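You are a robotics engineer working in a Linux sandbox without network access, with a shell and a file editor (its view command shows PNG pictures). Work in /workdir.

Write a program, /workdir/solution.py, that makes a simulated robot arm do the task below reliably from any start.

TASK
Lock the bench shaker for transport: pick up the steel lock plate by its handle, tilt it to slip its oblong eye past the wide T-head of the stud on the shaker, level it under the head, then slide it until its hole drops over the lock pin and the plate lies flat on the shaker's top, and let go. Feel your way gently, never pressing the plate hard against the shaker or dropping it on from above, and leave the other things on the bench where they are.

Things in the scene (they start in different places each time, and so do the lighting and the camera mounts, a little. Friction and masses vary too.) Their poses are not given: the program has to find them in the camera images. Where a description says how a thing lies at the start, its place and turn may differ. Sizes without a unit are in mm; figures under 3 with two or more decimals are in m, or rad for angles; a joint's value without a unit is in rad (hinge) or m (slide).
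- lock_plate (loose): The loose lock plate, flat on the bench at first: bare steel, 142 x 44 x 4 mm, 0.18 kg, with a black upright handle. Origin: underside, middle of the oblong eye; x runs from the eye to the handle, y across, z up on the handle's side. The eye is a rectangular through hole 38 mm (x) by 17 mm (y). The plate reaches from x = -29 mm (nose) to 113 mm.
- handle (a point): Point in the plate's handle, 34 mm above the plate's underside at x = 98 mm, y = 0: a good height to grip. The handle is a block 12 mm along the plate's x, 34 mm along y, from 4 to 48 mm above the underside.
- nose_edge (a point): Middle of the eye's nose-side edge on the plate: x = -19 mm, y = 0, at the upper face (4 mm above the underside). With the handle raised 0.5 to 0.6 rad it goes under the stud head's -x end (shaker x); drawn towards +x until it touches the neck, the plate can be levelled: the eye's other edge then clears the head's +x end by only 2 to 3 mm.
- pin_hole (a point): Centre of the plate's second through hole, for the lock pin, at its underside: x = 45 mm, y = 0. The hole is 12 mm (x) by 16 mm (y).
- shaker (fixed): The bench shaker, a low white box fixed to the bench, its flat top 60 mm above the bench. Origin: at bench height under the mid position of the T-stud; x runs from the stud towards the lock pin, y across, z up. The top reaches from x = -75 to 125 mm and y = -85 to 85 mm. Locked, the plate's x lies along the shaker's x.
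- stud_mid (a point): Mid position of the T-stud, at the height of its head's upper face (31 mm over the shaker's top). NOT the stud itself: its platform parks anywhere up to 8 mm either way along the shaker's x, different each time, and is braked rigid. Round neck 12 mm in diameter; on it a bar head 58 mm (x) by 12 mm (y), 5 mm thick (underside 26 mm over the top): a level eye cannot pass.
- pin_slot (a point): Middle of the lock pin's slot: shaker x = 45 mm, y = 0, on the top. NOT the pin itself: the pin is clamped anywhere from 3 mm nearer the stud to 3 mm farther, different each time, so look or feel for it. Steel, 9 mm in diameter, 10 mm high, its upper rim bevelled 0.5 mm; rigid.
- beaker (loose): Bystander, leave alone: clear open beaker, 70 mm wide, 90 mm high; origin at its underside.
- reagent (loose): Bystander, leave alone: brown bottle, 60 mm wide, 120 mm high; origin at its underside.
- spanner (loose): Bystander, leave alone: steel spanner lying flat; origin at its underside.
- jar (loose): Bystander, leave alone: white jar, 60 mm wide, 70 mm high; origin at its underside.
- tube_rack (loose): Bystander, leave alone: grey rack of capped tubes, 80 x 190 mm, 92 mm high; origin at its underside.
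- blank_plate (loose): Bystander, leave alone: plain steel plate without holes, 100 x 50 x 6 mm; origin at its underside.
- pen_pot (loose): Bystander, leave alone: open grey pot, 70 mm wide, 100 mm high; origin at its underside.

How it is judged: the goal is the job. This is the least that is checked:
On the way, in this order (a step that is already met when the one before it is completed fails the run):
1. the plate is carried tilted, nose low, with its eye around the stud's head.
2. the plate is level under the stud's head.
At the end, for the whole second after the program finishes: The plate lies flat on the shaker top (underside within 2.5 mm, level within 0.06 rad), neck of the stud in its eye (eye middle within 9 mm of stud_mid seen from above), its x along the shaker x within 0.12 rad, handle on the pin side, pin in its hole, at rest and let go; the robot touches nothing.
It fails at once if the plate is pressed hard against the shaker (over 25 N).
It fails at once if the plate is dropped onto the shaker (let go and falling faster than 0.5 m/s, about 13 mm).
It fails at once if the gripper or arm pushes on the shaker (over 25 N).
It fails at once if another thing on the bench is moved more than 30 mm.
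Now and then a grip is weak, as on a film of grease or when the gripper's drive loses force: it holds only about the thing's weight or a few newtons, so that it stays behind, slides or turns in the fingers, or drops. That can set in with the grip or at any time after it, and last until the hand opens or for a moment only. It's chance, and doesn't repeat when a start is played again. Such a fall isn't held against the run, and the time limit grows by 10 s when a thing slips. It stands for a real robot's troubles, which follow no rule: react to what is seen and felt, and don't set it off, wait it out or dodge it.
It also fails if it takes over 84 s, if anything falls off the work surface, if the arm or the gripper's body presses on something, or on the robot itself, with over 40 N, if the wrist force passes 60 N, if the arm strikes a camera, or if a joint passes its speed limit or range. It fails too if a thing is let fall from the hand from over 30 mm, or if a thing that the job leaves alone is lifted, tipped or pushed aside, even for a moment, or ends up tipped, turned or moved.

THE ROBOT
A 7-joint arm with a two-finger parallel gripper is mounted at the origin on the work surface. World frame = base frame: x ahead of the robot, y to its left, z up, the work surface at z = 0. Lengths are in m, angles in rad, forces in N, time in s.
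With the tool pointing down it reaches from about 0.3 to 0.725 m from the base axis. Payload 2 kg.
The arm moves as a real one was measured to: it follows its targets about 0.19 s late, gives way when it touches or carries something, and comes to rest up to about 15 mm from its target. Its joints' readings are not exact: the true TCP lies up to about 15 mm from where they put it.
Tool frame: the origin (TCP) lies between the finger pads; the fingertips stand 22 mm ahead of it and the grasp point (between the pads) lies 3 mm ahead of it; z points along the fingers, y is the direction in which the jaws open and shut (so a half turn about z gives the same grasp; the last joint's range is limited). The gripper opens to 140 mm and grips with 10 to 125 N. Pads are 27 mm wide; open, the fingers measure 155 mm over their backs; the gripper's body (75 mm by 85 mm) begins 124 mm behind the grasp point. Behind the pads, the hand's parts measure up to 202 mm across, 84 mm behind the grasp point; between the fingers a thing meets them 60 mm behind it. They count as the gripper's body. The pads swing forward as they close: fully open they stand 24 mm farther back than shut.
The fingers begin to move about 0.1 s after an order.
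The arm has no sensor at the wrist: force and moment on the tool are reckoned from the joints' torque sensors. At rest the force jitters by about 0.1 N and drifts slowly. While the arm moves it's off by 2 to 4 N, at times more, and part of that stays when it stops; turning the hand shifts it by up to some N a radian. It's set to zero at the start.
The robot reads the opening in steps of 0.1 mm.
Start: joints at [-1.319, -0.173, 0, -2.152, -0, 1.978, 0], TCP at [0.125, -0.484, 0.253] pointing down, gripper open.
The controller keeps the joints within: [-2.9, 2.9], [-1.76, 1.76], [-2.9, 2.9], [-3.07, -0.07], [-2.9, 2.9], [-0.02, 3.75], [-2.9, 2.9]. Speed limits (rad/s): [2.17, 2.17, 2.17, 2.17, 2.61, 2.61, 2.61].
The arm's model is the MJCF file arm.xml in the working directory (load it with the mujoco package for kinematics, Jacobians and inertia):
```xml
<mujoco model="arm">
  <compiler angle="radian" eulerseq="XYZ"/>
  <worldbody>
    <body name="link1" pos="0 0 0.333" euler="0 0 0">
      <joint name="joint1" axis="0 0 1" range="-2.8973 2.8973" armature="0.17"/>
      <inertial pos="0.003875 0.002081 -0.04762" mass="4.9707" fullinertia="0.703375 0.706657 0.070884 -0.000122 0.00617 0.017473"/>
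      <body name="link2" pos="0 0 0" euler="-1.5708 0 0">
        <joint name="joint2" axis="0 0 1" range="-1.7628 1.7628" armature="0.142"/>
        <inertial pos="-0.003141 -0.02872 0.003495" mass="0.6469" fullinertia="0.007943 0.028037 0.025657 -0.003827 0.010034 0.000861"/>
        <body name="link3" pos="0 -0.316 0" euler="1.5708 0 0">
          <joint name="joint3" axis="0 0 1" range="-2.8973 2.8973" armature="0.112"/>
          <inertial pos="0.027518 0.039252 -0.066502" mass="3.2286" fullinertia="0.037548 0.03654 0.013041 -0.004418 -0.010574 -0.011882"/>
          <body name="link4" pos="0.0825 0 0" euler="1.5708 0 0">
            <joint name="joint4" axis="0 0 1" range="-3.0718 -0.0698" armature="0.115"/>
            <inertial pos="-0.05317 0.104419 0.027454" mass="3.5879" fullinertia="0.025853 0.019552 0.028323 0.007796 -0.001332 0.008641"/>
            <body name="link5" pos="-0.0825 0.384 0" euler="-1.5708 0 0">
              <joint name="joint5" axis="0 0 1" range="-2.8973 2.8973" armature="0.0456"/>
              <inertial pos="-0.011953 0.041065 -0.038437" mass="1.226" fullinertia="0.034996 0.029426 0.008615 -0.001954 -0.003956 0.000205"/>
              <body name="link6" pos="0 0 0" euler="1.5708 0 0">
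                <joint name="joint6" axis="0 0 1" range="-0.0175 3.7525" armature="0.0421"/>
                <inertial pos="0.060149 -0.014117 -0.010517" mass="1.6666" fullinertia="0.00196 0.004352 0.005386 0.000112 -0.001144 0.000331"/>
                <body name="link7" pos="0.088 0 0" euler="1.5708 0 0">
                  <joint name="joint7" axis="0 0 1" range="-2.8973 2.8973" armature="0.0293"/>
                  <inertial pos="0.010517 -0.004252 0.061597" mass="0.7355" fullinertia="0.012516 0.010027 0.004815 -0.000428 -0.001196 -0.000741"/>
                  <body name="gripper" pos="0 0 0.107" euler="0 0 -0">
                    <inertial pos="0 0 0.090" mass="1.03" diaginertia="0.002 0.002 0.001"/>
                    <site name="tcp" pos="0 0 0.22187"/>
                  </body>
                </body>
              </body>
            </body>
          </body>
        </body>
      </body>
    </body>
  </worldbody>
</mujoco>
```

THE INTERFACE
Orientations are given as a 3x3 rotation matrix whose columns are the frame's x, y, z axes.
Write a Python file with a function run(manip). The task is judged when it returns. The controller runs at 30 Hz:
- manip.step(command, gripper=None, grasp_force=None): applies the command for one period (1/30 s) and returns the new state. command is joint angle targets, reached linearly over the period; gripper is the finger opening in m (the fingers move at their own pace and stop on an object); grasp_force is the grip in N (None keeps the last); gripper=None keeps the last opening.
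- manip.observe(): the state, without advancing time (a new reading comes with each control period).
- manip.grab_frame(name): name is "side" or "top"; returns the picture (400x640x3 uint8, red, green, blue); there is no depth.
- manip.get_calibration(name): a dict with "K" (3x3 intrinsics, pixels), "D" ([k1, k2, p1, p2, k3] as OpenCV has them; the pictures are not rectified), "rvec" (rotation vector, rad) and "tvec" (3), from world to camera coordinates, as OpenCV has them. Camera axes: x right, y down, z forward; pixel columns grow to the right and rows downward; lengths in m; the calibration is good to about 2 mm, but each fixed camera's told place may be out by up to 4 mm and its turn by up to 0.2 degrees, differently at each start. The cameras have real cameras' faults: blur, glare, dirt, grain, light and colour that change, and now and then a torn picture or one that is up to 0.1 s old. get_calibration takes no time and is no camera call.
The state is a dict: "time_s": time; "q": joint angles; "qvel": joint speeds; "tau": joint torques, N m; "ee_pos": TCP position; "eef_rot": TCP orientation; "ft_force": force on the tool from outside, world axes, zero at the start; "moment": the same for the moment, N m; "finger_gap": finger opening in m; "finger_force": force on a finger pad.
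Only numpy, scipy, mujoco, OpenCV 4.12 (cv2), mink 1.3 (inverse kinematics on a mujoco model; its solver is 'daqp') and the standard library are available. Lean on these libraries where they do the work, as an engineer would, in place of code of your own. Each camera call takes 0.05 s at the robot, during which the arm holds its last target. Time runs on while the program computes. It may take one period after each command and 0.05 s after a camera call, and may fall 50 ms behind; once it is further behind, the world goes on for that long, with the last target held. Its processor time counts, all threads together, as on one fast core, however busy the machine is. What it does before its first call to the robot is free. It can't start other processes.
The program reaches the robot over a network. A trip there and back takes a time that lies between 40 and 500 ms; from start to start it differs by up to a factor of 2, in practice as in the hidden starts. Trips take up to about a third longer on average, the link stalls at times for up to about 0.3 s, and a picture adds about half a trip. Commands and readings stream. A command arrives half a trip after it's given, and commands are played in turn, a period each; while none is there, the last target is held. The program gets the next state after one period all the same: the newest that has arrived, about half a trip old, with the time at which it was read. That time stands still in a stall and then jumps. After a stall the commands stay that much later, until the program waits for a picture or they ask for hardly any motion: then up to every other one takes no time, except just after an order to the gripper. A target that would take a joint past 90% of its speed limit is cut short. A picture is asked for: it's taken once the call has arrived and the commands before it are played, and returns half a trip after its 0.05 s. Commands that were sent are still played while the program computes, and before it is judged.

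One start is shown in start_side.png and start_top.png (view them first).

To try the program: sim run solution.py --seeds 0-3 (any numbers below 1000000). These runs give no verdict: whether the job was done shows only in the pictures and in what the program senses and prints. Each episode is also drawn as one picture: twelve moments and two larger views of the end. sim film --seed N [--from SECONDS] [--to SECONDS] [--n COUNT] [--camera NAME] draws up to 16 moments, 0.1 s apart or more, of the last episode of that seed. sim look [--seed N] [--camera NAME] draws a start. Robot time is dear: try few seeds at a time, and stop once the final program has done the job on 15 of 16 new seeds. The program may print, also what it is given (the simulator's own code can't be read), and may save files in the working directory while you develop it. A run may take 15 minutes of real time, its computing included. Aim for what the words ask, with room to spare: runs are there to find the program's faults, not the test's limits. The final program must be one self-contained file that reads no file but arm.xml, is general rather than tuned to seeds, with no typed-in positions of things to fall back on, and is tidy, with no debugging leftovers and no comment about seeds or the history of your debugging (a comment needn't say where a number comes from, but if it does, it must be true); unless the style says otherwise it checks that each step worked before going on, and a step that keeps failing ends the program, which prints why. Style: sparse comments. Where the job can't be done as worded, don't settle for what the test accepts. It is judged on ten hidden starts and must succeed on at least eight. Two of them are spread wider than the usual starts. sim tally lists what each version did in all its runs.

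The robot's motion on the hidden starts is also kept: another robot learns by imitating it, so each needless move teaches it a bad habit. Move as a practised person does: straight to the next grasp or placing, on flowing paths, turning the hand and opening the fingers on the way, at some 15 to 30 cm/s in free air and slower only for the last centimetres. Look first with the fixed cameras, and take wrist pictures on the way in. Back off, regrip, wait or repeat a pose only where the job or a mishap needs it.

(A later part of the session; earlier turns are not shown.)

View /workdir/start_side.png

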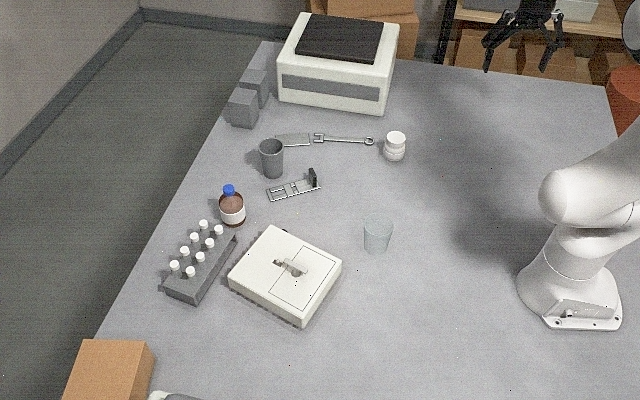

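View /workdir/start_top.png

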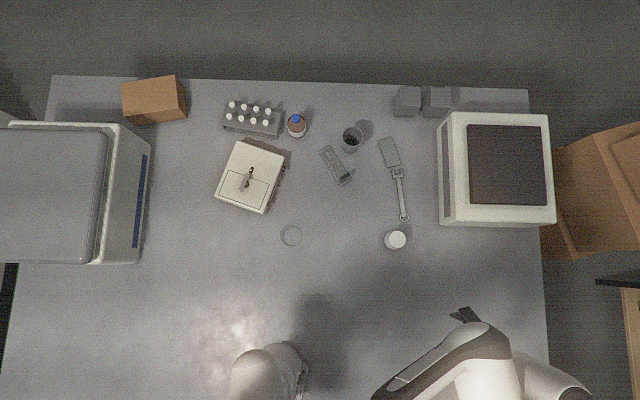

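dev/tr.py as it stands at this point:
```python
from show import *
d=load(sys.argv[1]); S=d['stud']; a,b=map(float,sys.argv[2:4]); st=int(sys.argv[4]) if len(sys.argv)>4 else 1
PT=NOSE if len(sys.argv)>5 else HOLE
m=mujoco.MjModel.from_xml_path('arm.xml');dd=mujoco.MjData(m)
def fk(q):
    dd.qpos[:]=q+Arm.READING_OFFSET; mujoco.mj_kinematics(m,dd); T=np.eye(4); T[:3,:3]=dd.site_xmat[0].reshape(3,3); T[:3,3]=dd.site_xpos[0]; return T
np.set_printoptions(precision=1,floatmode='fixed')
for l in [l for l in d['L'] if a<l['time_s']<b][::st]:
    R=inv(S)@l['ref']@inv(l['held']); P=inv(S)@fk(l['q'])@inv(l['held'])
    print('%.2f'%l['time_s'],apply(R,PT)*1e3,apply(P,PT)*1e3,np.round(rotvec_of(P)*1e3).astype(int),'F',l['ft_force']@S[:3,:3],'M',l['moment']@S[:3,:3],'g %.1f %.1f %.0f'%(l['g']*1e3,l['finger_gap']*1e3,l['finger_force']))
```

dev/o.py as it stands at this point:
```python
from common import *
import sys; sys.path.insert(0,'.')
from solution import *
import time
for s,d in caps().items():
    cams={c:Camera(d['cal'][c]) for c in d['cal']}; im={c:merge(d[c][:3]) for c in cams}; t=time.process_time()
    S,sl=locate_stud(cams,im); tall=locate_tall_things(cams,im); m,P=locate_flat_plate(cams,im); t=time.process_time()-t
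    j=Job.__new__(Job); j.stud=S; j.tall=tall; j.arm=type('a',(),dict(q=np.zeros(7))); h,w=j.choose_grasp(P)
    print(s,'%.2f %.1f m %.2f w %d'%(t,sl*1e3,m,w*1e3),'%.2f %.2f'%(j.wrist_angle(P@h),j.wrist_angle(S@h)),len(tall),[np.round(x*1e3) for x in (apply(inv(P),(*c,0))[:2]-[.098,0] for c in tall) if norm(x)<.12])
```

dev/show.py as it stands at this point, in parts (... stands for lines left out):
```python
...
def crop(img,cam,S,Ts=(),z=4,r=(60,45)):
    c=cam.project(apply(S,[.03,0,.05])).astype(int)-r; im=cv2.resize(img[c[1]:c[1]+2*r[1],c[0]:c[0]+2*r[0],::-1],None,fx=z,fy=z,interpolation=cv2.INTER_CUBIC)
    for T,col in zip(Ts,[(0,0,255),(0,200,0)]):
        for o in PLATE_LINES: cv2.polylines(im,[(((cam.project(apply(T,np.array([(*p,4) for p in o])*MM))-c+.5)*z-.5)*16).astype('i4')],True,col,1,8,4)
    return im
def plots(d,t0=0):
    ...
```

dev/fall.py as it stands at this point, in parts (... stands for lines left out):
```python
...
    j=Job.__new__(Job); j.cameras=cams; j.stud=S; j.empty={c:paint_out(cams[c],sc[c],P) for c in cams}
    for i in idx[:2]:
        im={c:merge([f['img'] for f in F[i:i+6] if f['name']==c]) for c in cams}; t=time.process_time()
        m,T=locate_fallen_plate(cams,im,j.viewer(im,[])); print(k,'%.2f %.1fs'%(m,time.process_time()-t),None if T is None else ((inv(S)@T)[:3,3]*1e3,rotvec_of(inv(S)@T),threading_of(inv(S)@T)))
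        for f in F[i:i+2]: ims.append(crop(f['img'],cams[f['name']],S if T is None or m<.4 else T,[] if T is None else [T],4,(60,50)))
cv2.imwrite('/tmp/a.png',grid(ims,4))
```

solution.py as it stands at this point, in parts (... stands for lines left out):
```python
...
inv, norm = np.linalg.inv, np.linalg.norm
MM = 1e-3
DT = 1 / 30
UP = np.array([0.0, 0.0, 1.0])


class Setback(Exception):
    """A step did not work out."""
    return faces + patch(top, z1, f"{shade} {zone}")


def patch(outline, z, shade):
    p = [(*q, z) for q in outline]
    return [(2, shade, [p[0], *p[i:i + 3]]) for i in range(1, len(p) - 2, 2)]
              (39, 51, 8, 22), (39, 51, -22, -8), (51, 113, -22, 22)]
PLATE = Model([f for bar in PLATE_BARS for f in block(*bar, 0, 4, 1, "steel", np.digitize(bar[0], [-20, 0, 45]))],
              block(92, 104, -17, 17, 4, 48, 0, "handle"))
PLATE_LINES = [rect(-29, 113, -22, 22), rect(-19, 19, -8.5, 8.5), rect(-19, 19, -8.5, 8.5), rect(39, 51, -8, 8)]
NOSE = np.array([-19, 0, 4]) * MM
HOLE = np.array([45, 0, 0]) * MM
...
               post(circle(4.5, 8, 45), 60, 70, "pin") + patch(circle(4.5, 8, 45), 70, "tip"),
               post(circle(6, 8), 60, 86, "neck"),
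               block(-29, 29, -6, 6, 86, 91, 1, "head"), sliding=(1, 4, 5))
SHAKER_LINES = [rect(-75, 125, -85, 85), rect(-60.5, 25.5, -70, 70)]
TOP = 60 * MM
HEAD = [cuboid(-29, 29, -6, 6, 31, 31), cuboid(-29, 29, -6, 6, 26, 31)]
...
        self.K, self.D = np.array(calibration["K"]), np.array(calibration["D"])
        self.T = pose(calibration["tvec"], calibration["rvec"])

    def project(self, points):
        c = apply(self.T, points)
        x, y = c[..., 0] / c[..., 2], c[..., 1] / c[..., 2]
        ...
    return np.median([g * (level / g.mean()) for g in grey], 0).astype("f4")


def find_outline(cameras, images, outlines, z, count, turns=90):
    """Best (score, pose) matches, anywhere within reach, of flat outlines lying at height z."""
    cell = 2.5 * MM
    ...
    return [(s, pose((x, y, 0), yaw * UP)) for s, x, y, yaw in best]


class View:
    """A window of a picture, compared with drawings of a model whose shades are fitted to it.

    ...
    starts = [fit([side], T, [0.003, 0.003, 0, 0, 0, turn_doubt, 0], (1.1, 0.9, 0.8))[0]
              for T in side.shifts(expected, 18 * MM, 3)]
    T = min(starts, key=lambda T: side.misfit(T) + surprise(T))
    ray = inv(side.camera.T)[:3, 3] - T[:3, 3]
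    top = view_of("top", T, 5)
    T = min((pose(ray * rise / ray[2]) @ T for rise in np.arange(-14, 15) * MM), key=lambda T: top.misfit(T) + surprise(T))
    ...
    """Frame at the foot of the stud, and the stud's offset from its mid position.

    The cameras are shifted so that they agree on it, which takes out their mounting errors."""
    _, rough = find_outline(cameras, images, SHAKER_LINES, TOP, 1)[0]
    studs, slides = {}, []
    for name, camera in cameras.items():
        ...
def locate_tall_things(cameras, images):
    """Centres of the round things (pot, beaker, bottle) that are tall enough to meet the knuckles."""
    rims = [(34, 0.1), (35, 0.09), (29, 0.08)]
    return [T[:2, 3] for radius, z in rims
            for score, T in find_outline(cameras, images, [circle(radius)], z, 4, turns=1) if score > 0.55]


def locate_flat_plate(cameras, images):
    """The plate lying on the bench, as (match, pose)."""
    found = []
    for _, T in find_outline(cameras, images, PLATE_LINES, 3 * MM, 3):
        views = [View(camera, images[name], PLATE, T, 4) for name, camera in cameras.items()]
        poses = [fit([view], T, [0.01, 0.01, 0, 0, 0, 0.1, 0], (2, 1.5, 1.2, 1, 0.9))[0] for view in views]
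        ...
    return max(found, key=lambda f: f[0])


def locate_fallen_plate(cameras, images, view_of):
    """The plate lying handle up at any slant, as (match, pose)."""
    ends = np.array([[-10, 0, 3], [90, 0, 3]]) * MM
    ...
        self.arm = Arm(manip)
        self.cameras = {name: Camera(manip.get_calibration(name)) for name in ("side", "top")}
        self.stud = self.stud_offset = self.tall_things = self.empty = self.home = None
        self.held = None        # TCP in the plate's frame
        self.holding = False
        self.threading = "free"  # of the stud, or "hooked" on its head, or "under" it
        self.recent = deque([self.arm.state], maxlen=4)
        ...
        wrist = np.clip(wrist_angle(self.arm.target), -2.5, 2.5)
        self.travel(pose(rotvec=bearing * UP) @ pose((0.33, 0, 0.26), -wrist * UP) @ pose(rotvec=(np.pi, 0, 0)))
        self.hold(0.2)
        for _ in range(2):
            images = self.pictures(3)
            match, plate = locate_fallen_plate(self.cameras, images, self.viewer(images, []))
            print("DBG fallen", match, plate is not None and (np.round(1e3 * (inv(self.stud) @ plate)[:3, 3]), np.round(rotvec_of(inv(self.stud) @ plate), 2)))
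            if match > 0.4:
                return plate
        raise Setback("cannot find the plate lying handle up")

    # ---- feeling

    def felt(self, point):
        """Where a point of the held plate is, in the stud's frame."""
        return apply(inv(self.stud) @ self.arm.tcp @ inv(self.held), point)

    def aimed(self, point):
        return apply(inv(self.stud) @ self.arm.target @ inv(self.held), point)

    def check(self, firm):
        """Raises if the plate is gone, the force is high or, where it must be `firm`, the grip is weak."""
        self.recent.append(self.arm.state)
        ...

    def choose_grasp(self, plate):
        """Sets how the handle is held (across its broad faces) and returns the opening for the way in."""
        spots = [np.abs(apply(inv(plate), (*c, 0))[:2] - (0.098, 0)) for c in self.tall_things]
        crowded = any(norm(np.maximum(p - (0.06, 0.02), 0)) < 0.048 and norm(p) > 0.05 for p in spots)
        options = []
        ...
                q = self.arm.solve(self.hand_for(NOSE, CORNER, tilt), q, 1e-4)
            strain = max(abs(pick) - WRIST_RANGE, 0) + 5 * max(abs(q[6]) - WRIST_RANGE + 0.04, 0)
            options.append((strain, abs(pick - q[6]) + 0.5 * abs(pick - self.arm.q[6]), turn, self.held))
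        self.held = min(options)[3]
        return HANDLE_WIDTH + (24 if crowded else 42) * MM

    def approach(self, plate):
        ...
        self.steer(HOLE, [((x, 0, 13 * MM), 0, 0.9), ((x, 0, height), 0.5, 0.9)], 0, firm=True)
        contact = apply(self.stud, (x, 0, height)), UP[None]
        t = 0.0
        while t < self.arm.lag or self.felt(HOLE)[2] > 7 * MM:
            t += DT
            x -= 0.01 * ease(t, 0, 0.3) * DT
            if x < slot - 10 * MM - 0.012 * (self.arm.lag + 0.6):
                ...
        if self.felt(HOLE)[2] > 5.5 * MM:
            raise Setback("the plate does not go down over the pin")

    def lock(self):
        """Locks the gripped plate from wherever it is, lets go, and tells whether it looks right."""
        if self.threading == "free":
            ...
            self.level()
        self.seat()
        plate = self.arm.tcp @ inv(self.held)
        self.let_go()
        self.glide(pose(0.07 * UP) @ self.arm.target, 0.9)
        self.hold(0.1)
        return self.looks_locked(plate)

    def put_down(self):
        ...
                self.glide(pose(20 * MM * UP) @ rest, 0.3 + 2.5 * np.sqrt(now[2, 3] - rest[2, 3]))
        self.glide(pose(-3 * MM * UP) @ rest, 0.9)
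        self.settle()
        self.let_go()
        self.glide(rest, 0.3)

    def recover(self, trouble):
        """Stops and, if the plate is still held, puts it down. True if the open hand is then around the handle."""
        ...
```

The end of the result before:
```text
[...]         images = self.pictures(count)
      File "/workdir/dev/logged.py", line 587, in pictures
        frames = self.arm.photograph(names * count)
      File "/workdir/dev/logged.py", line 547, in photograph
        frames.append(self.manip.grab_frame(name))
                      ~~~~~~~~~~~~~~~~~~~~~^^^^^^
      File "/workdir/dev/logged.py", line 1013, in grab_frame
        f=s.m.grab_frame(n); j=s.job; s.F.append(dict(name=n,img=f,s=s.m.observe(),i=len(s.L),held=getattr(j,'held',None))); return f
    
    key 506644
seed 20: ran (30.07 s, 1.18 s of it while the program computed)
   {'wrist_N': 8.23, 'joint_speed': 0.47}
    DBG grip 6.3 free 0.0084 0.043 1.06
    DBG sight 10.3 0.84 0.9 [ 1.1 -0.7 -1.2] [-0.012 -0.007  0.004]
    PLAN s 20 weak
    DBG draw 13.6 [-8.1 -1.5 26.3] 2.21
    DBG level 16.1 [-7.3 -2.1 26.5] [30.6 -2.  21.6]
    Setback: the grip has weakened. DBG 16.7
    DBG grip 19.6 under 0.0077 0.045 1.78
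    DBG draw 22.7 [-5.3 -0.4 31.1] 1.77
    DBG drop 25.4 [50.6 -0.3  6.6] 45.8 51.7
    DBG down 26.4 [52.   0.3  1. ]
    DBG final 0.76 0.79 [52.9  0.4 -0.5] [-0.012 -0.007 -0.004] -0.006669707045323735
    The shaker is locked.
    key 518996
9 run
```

```bash
cd /workdir; wc -l solution.py; grep -c "def locate_stud" solution.py; python dev/tr.py 15 16.2 20.4 5;  python dev/tr.py 18 8.2 11 8; python dev/fall.py 12 14 13
```

View /tmp/a.png

```text
987 solution.py
1
16.22 [66.0  0.0 32.0] [58.9 -0.3 28.6] [-4 14  1] F [-4.8 -4.7 -2.1] M [0.8 0.0 0.7] g 0.0 6.7 93
16.38 [65.1 -0.0 24.5] [57.8 -0.3 21.1] [-4 14  1] F [-5.1 -4.8 -2.0] M [0.8 0.1 0.7] g 0.0 6.7 93
16.55 [64.5  0.0 23.7] [57.8 -0.3 21.1] [-4 14  1] F [-5.1 -4.8 -2.0] M [0.8 0.1 0.7] g 0.0 6.7 93
16.72 [62.4 -0.0 20.8] [57.9 -0.3 21.1] [-4 14  1] F [-5.3 -4.7 -1.8] M [0.8 0.2 0.7] g 0.0 6.7 93
16.88 [59.5  0.0 16.7] [57.9 -0.4 19.6] [-3 12  0] F [-3.8 -4.9 -0.1] M [0.8 0.1 0.7] g 0.0 6.7 93
17.05 [57.4  0.0 13.1] [57.8 -0.8 15.9] [-1  7 -1] F [-2.8 -5.1 -0.3] M [ 0.8 -0.2  0.7] g 0.0 6.7 93
17.22 [56.8  0.0 10.0] [57.8 -0.7 14.8] [0 1 0] F [-2.7 -5.4  1.0] M [ 0.6 -0.3  0.7] g 0.0 6.7 93
17.38 [56.8  0.0  6.5] [57.9 -0.6 14.3] [ 1 -1  0] F [-2.7 -6.0  3.2] M [ 0.4 -0.1  0.8] g 0.0 6.7 93
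17.55 [56.8  0.0  4.1] [58.0 -0.5 14.0] [ 1 -2  0] F [-2.6 -6.3  5.0] M [0.3 0.0 0.8] g 0.0 6.7 93
17.72 [56.8  0.0  3.5] [58.1 -0.5 13.8] [ 1 -2  0] F [-2.9 -6.4  5.6] M [0.2 0.1 0.8] g 0.0 6.7 94
17.88 [56.6 -0.0  3.5] [58.1 -0.5 13.8] [ 1 -2  0] F [-2.9 -6.4  5.8] M [0.2 0.1 0.8] g 0.0 6.7 94
18.05 [55.2 -0.0  3.5] [58.1 -0.5 13.8] [ 1 -2  0] F [-2.6 -6.3  5.7] M [0.2 0.1 0.8] g 0.0 6.7 94
18.22 [53.5  0.0  3.5] [58.0 -0.5 13.9] [ 3 -5  0] F [-1.9 -6.3  5.5] M [ 0.4 -0.2  0.8] g 0.0 6.7 94
18.38 [51.8  0.0  3.5] [57.9 -0.5 13.9] [ 5 -8  1] F [-1.3 -6.2  5.2] M [ 0.3 -0.4  0.8] g 0.0 6.7 94
18.55 [50.2  0.0  3.5] [57.5 -0.3 14.0] [  6 -10   0] F [-1.2 -5.9  5.2] M [ 0.4 -0.4  0.7] g 0.0 6.7 94
18.72 [48.5 -0.0  3.5] [56.4  0.4 14.0] [  7 -11   0] F [-1.1 -5.9  4.8] M [ 0.4 -0.5  0.8] g 0.0 6.7 94
18.88 [46.8  0.0  3.5] [55.0  1.0 13.9] [  8 -12   0] F [-1.0 -5.6  5.0] M [ 0.5 -0.5  0.7] g 0.0 6.7 94
19.05 [45.2  0.0  3.5] [52.6  1.4 13.0] [  8 -11  -1] F [-2.8 -5.2  0.4] M [ 0.7 -0.4  0.8] g 0.0 6.7 93
19.22 [43.5 -0.0  3.5] [48.9  1.8 10.7] [ 7 -8 -1] F [-1.2 -6.4  3.0] M [ 0.1 -1.1  0.8] g 0.0 6.7 93
19.38 [41.8  0.0  3.5] [48.9  1.7 10.6] [  8 -10  -1] F [-1.7 -5.7  2.9] M [ 0.4 -0.9  0.8] g 0.0 6.7 93
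19.55 [40.2  0.0  3.5] [48.8  1.7 10.4] [  9 -12  -1] F [-0.8 -5.5  2.4] M [ 0.5 -1.3  0.8] g 0.0 6.7 93
19.72 [38.5 -0.0  3.5] [48.6  1.6 10.4] [ 10 -13  -1] F [ 0.6 -5.0  1.6] M [ 0.6 -1.8  0.8] g 0.0 6.7 93
19.88 [36.8 -0.0  3.5] [48.5  1.6 10.5] [  9 -13  -2] F [ 1.7 -4.7  0.9] M [ 0.7 -2.2  0.8] g 0.0 6.7 93
20.05 [35.2  0.0  3.5] [48.5  1.7 10.4] [ 10 -14  -2] F [ 1.4 -5.4  1.5] M [ 0.4 -2.0  0.8] g 0.0 6.7 93
20.22 [33.5 -0.0  3.5] [48.5  1.8 10.0] [ 13 -18  -2] F [ 0.9 -6.0  2.0] M [ 0.1 -1.9  0.8] g 0.0 6.7 93
20.38 [31.9 -0.0  3.5] [48.2  1.7  9.9] [ 15 -22  -2] F [ 3.5 -4.9 -0.1] M [ 0.5 -2.8  0.8] g 0.0 6.7 93
8.22 [  20.2 -250.1   89.1] [  25.7 -294.8   85.4] [-25 -48 969] F [ 6.1 -0.4 -0.8] M [-0.1 -0.2  1.0] g 0.0 8.1 98
8.48 [  16.4 -199.2   96.1] [  20.4 -246.9   89.0] [ -55 -133  806] F [ 7.1 -0.1 -0.9] M [-0.2  0.1  1.2] g 0.0 8.1 98
8.76 [  14.2 -147.4  103.4] [  16.6 -195.0   97.1] [ -71 -226  627] F [ 7.5 -2.2 -0.0] M [-0.3  0.3  1.4] g 0.0 8.4 91
9.02 [ 13.8 -94.8 110.2] [  14.9 -145.0  104.2] [ -72 -313  460] F [ 7.8 -2.4 -1.0] M [-0.2  0.5  1.4] g 0.0 8.4 91
9.29 [ 15.1 -42.9 115.8] [ 14.0 -91.4 111.7] [ -56 -408  284] F [ 7.0 -2.5  1.3] M [-0.6  0.8  1.2] g 0.0 8.4 91
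9.56 [ 16.8  -8.1 117.2] [ 15.9 -39.1 116.8] [ -28 -496  118] F [ 7.4 -3.5  0.3] M [-0.5  0.8  1.4] g 0.0 8.4 91
9.82 [ 17.3  -0.0 103.8] [ 17.9  -4.8 117.6] [  -2 -552   14] F [ 5.9 -2.0  1.3] M [-0.5  1.1  1.0] g 0.0 8.4 91
10.08 [17.3 -0.0 83.8] [ 19.5   1.1 104.8] [   1 -563   -4] F [ 6.3 -3.0  2.2] M [-0.7  1.1  1.0] g 0.0 8.4 91
10.35 [17.3 -0.0 75.8] [17.3  0.5 82.4] [   0 -559    0] F [ 6.1 -2.6  0.8] M [-0.6  1.2  1.0] g 0.0 8.4 91
10.62 [17.3 -0.0 75.6] [18.0  0.1 75.6] [   1 -560    0] F [ 6.0 -1.7  0.4] M [-0.5  1.1  0.8] g 0.0 8.4 91
12 0.00 1.3s None
14 0.70 0.9s (array([-9.362,  0.915, 26.784]), array([-0.017, -0.207, -0.101]), 'hooked')
14 0.00 0.8s None
13 0.89 1.4s (array([-10.555,  36.944,  -1.124]), array([-0.018, -0.009, -0.147]), 'free')
```

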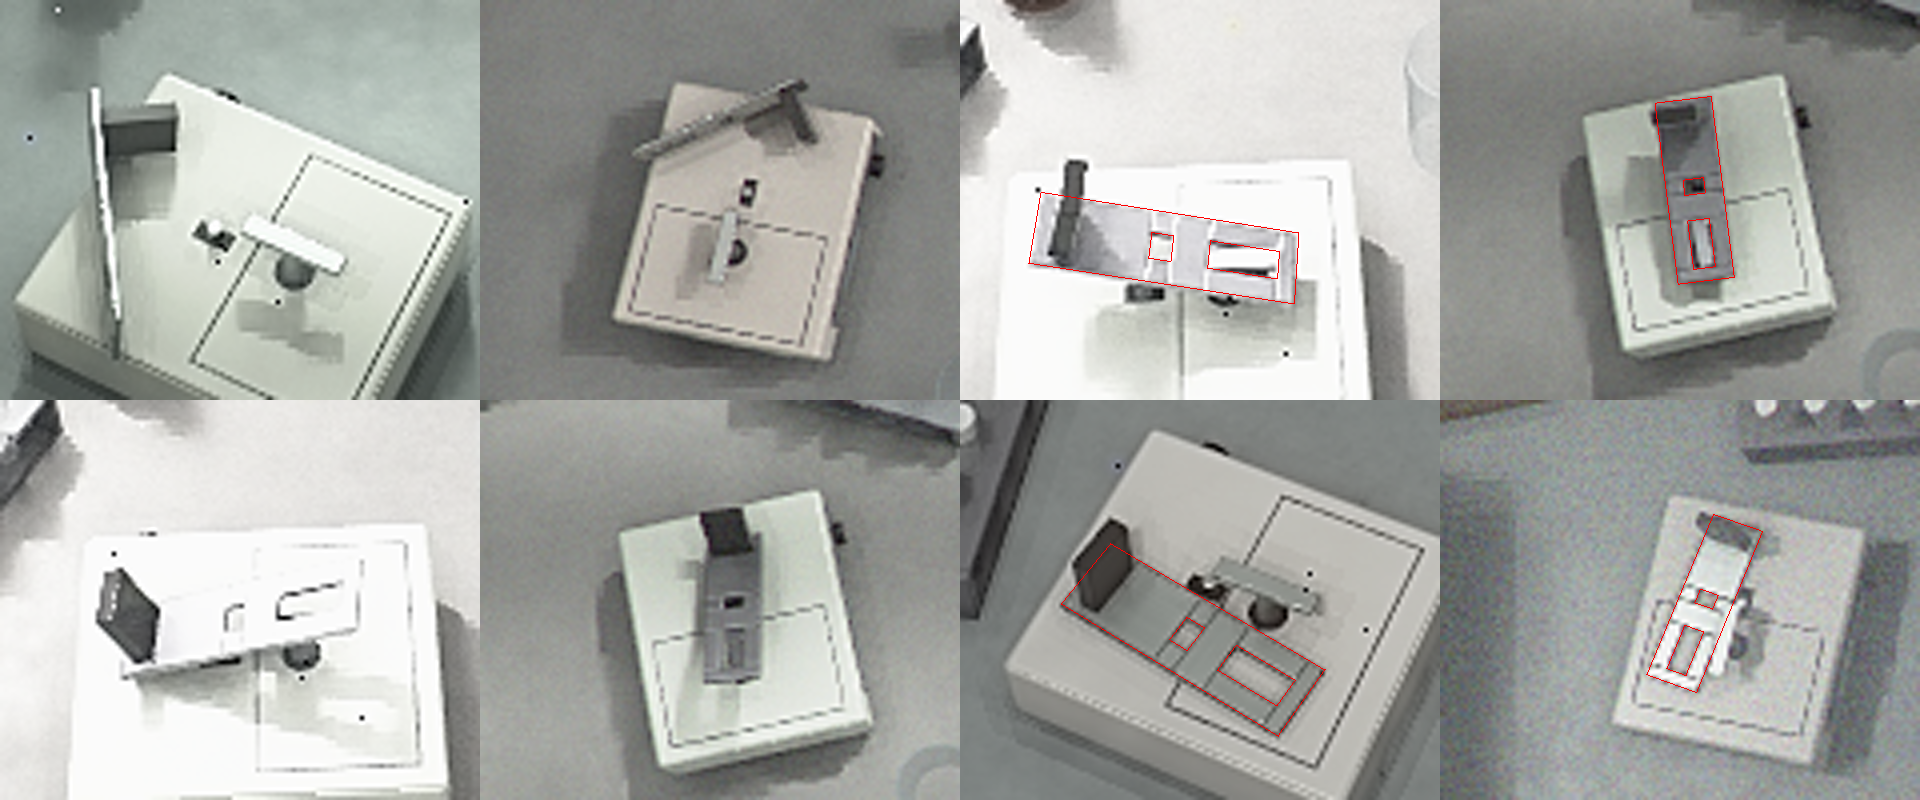

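```bash
cd /workdir; python - <<'E'
s=open('solution.py').read()
a=s.index("def find_outline"); b=s.index("class View:")
s=s[:a]+'''class EdgeMap:
    """The pictures' edges laid out on the level plane at height z, to be searched for outlines."""
    CELL = 2.5 * MM

    def __init__(self, cameras, images, z, area=WORK_AREA):
        self.xs, self.ys = np.arange(*area[:2], self.CELL), np.arange(*area[2:], self.CELL)
        grid = np.stack(np.broadcast_arrays(self.xs[:, None], self.ys, z), -1)
        edges = 0
        for name, camera in cameras.items():
            flat = cv2.remap(images[name], camera.project(grid).astype("f4"), None, cv2.INTER_CUBIC,
                             borderMode=cv2.BORDER_REPLICATE)
            g = cv2.Sobel(flat, -1, 0, 1) + 1j * cv2.Sobel(flat, -1, 1, 0)
            power = np.abs(g) ** 2
            edges = edges + g * g / (power + 12 * np.median(power) + 1e-9)   # squared: either side may be the light one
        edges = cv2.GaussianBlur(edges.real, (0, 0), 0.8) + 1j * cv2.GaussianBlur(edges.imag, (0, 0), 0.8)
        self.spectrum = fft.fft2(edges.astype("c8"), [fft.next_fast_len(n + 20) for n in edges.shape])

    def peaks(self, sides, count):
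        """Best (score, place) for an outline given as pairs of x, y ends."""
        a, b = (sides[..., 0] + 1j * sides[..., 1]).T / self.CELL
        points = np.linspace(a, b, 60)
        kernel = np.zeros_like(self.spectrum)
        np.add.at(kernel, (-np.rint(points.real).astype(int), -np.rint(points.imag).astype(int)),
                  -np.conj(b - a) ** 2 / np.abs(b - a) / (60 * np.abs(b - a).sum()))
        score = fft.ifft2(self.spectrum * fft.fft2(kernel)).real[:len(self.xs), :len(self.ys)]
        found = []
        for _ in range(count):
            i, j = np.unravel_index(score.argmax(), score.shape)
            found.append((score[i, j], np.array([self.xs[i], self.ys[j], 0])))
            score[max(i - 12, 0):i + 12, max(j - 12, 0):j + 12] = 0
        return found

    def find(self, sides, count):
        """The best poses of a level outline."""
        turns = [pose(rotvec=yaw * UP) for yaw in np.arange(90) * 2 * np.pi / 90]
        return distinct([(s, pose(p) @ R) for R in turns for s, p in self.peaks(apply(R, sides), 2)], count)


def distinct(scored, count):
    """The best poses of (score, pose) pairs, leaving out near repeats."""
    best = []
    for _, T in sorted(scored, key=lambda s: -s[0]):
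        if all(norm((T - B)[:3, 3]) > 0.015 or norm(rotvec_of(inv(B) @ T)) > 0.3 for B in best):
            best.append(T)
            if len(best) == count:
                break
    return best


'''+s[b:]
s=s.replace('''def patch(outline''','''def sides_of(*outlines):
    return np.array([[(*o[i - 1], 0), (*o[i], 0)] for o in outlines for i in range(len(o))]) * MM


def patch(outline''')
s=s.replace("PLATE_LINES = [rect(-29, 113, -22, 22), rect(-19, 19, -8.5, 8.5), rect(-19, 19, -8.5, 8.5), rect(39, 51, -8, 8)]","PLATE_LINES = sides_of(rect(-29, 113, -22, 22), *2 * [rect(-19, 19, -8.5, 8.5)], rect(39, 51, -8, 8))   # the eye counts double")
s=s.replace("SHAKER_LINES = [rect(-75, 125, -85, 85), rect(-60.5, 25.5, -70, 70)]","SHAKER_LINES = sides_of(rect(-75, 125, -85, 85), rect(-60.5, 25.5, -70, 70))")
s=s.replace("UP = np.array([0.0, 0.0, 1.0])\n","UP = np.array([0.0, 0.0, 1.0])\nWORK_AREA = (0.2, 0.87, -0.5, 0.5)\n")
s=s.replace("_, rough = find_outline(cameras, images, SHAKER_LINES, TOP, 1)[0]","rough, = EdgeMap(cameras, images, TOP).find(SHAKER_LINES, 1)")
s=s.replace('''    return [T[:2, 3] for radius, z in rims
            for score, T in find_outline(cameras, images, [circle(radius)], z, 4, turns=1) if score > 0.55]''','''    return [centre for radius, z in rims
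            for score, centre in EdgeMap(cameras, images, z).peaks(sides_of(circle(radius)), 4) if score > 0.55]''').replace("apply(inv(plate), (*c, 0))[:2]","apply(inv(plate), c)[:2]")
s=s.replace("for _, T in find_outline(cameras, images, PLATE_LINES, 3 * MM, 3):","for T in EdgeMap(cameras, images, 3 * MM).find(PLATE_LINES, 3):")
a=s.index("def locate_fallen_plate"); b=s.index("def meet(")
s=s[:a]+'''def locate_fallen_plate(cameras, changes, view_of, area, slants):
    """The plate lying handle up within an area, at about one of the slants (roll, pitch), as (match, pose).

    `changes` are the pictures divided by those of the empty scene."""
    middle = np.array([np.mean(area[:2]), np.mean(area[2:]), 0.05])
    sights = [(camera.eye, EdgeMap({name: camera}, changes, middle[2], area)) for name, camera in cameras.items()]
    starts = []
    for yaw, slant in itertools.product(np.arange(72) * 2 * np.pi / 72, slants):
        R = pose(rotvec=yaw * UP) @ pose(rotvec=(*slant, 0)) @ pose(-PLATE_CENTRE)
        sides = apply(R, PLATE_LINES + 3 * MM * UP)
        rays = [[(score, eye, place + middle[2] * UP)
                 for score, place in edges.peaks(sides - sides[..., 2:] * (eye - middle) / (eye - middle)[2], 2)]
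                for eye, edges in sights]
        for a, b in itertools.product(*rays):
            centre, miss = meet(*a[1:], *b[1:])
            if miss < 10 * MM and -0.01 < centre[2] < 0.13:
                starts.append((a[0] + b[0], pose(centre) @ R))

    def refine(T, sigmas):
        T, _ = fit([view_of(name, T, 3) for name in cameras], T, [0.008] * 3 + [0.2, 0.1, 0.1, 0], sigmas)
        return np.mean([view_of(name, T, 2).match(T) for name in cameras]), T

    if not starts:
        return 0.0, None
    _, T = max((refine(T, (2.0, 1.6, 1.3, 1.1, 1.0)) for T in distinct(starts, 4)), key=lambda f: f[0])
    return refine(T, (1.2, 1.0, 0.9, 0.8))


'''+s[b:]
s=s.replace('''    def project(self, points):''','''    @property
    def eye(self):
        return inv(self.T)[:3, 3]

    def project(self, points):''').replace("inv(side.camera.T)[:3, 3]","side.camera.eye")
a=s.index("        for _ in range(2):\n            images = self.pictures(3)\n            match, plate = locate_fallen"); b=s.index("    # ---- feeling")
s=s[:a]+'''        for _ in range(2):
            match, plate = self.find_fallen(self.pictures(3))
            print("DBG fallen", match, plate is not None and (np.round(1e3 * (inv(self.stud) @ plate)[:3, 3]), np.round(rotvec_of(inv(self.stud) @ plate), 2)))
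            if match > 0.45:
                return plate
        raise Setback("cannot find the plate lying handle up")

    def find_fallen(self, images):
        changes = {name: (images[name] + 20) / (self.empty[name] + 20) for name in images}
        search = self.cameras, changes, self.viewer(images, [])
        flat = locate_fallen_plate(*search, WORK_AREA, [(0, 0)])
        if flat[0] > 0.7:
            return flat
        x, y, _ = apply(self.stud, HOLE)
        slants = [(0, -0.25), (0, 0.2), (0, 0.4), (0, -0.5), (0.5, 0), (-0.5, 0), (0.4, 0.3), (-0.4, 0.3)]
        return max(flat, locate_fallen_plate(*search, (x - 0.2, x + 0.2, y - 0.2, y + 0.2), slants), key=lambda f: f[0])

'''+s[b:]
# seat
a=s.index("        t = 0.0\n        while t < self.arm.lag"); b=s.index("    def lock(self")
s=s[:a]+'''        on_pin = None
        for t in itertools.count(DT, DT):
            x -= 0.01 * ease(t, 0, 0.3) * DT
            self.step(self.hand_for(HOLE, np.array([x, 0, height]), 0), contact, firm=True)
            if t > self.arm.lag:
                z = self.felt(HOLE)[2]
                on_pin = z if on_pin is None else on_pin
                if z < max(7 * MM, on_pin - 3 * MM):
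                    break
            if x < slot - 10 * MM - 0.01 * (self.arm.lag + 0.6):
                raise Setback("the hole does not find the pin")
        print("DBG drop", round(self.arm.state["time_s"], 1), np.round(self.felt(HOLE) * 1e3, 1), round(x * 1e3, 1), round(slot * 1e3, 1), round(on_pin * 1e3, 1))
        x = self.felt(HOLE)[0]
        self.steer(HOLE, [((x, 0, height), 0, 0.35), ((x, 0, -4 * MM), 0, 0.8)], 0)
        self.settle()
        print("DBG down", round(self.arm.state["time_s"], 1), np.round(self.felt(HOLE) * 1e3, 1))
        if self.felt(HOLE)[2] > max(5 * MM, on_pin - 3 * MM):
            raise Setback("the plate does not go down over the pin")

'''+s[b:]
s=s.replace('''        self.let_go()
        self.glide(rest, 0.3)
''','''        self.let_go()
        plate, self.held = rest @ inv(self.held), self.grasp
        self.glide(pose(-5 * MM * UP * (self.threading == "under")) @ plate @ self.held, 0.4)
''').replace("        self.held = min(options)[3]\n","        self.held = self.grasp = min(options)[3]\n").replace("        self.held = None        # TCP in the plate's frame\n","        self.grasp = self.held = None   # TCP in the plate's frame: as planned, and as last measured\n")
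open('solution.py','w').write(s)
s=open('dev/show.py').read()
s=s.replace("for o in PLATE_LINES: cv2.polylines(im,[(((cam.project(apply(T,np.array([(*p,4) for p in o])*MM))","for o in PLATE_LINES: cv2.polylines(im,[(((cam.project(apply(T,o+4*MM*UP))")
open('dev/show.py','w').write(s)
E
sed -i 's/locate_fallen_plate(cams,im,j.viewer(im,\[\]))/j.find_fallen(im)/' dev/fall.py; python dev/fall.py 4 5 6 7 10 12 13 14
cat > dev/o.py <<'E'
from show import *
import time
co=pickle.load(open('data/coarse.pkl','rb'))
for s,d in caps().items():
    cams={c:Camera(d['cal'][c]) for c in d['cal']}; im={c:merge(d[c][:3]) for c in cams}; t=time.process_time()
    S,sl=locate_stud(cams,im); tall=locate_tall_things(cams,im); m,P=locate_flat_plate(cams,im); t=time.process_time()-t
    ms=[View(cams[c],im[c],SHAKER,S@pose((-sl,0,-TOP)),inside=apply(S,cuboid(-63,110,-80,80,0,0))).match(S@pose((-sl,0,-TOP)),sl) for c in cams]
    print(s,'%.2f m %.2f'%(t,m),np.round(ms,2),np.round(norm((P-co[s][1])[:2,3])*1e3),np.round(norm((S-co[s][0])[:2,3])*1e3),[np.round(x*1e3) for x in (apply(inv(P),c)[:2]-[.098,0] for c in tall) if norm(x)<.11])
E
python dev/o.py
```

View /tmp/a.png

```text
4 0.84 0.5s (array([ 210.512, -183.901,  -60.338]), array([ 0.014,  0.009, -1.451]), 'free')
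5 0.78 0.5s (array([  12.342, -342.212,  -61.877]), array([-0.032, -0.006,  0.802]), 'free')
6 0.89 0.5s (array([ -2.903, -87.278,   0.778]), array([-0.019,  0.002,  0.576]), 'free')
7 0.53 1.6s (array([208.417, -58.712,   0.459]), array([-0.04 ,  0.457,  1.506]), 'free')
10 0.58 2.3s (array([13.079, -0.28 , 14.674]), array([-0.001,  0.135,  0.013]), 'under')
12 0.35 2.4s (array([57.399, 45.836, 53.539]), array([ 0.263,  0.445, -0.909]), 'free')
13 0.90 1.1s (array([-10.907,  37.359,   0.13 ]), array([-0.021, -0.001, -0.15 ]), 'free')
14 0.69 2.5s (array([-9.491,  1.086, 27.099]), array([-0.019, -0.204, -0.103]), 'hooked')
14 0.76 2.4s (array([-5.836, -0.969, 45.225]), array([ 0.013,  0.428, -0.089]), 'free')
0 1.50 m 0.76 [0.91 0.81] 4.0 4.0 [array([73., 14.]), array([82., 12.]), array([87., 10.])]
1 1.45 m 0.83 [0.8 0.8] 4.0 1.0 [array([ 67., -74.]), array([ 67., -79.]), array([82., 45.])]
2 1.43 m 0.74 [0.89 0.81] 2.0 3.0 [array([-33.,  12.])]
3 1.35 m 0.80 [0.84 0.67] 3.0 1.0 []
4 1.54 m 0.85 [0.88 0.92] 1.0 0.0 []
5 1.39 m 0.78 [0.88 0.72] 3.0 1.0 []
6 1.38 m 0.84 [0.87 0.86] 1.0 4.0 [array([-58.,  93.])]
7 1.54 m 0.74 [0.87 0.83] 1.0 4.0 [array([  5., -96.])]
8 1.38 m 0.86 [0.86 0.89] 4.0 2.0 []
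9 1.33 m 0.82 [0.89 0.79] 2.0 7.0 []
10 1.51 m 0.76 [0.8  0.82] 2.0 2.0 []
11 1.48 m 0.90 [0.89 0.93] 3.0 9.0 []
12 1.56 m 0.83 [0.89 0.88] 2.0 4.0 []
13 1.55 m 0.85 [0.92 0.8 ] 3.0 6.0 []
14 1.44 m 0.91 [0.85 0.78] 1.0 1.0 []
15 1.53 m 0.94 [0.87 0.9 ] 2.0 3.0 [array([-41.,  15.])]
16 1.42 m 0.82 [0.86 0.82] 0.0 6.0 [array([42., 94.])]
17 1.46 m 0.84 [0.93 0.71] 3.0 2.0 [array([28., 66.]), array([29., 68.]), array([32., 70.])]
18 1.62 m 0.69 [0.85 0.92] 1.0 3.0 [array([19., 83.]), array([19., 79.]), array([ 8., 82.])]
19 1.59 m 0.83 [0.87 0.87] 1.0 2.0 []
20 1.40 m 0.89 [0.89 0.82] 1.0 2.0 []
21 1.55 m 0.72 [0.82 0.83] 3.0 3.0 []
22 1.34 m 0.85 [0.83 0.79] 3.0 5.0 []
23 1.50 m 0.86 [0.87 0.87] 2.0 3.0 []
```

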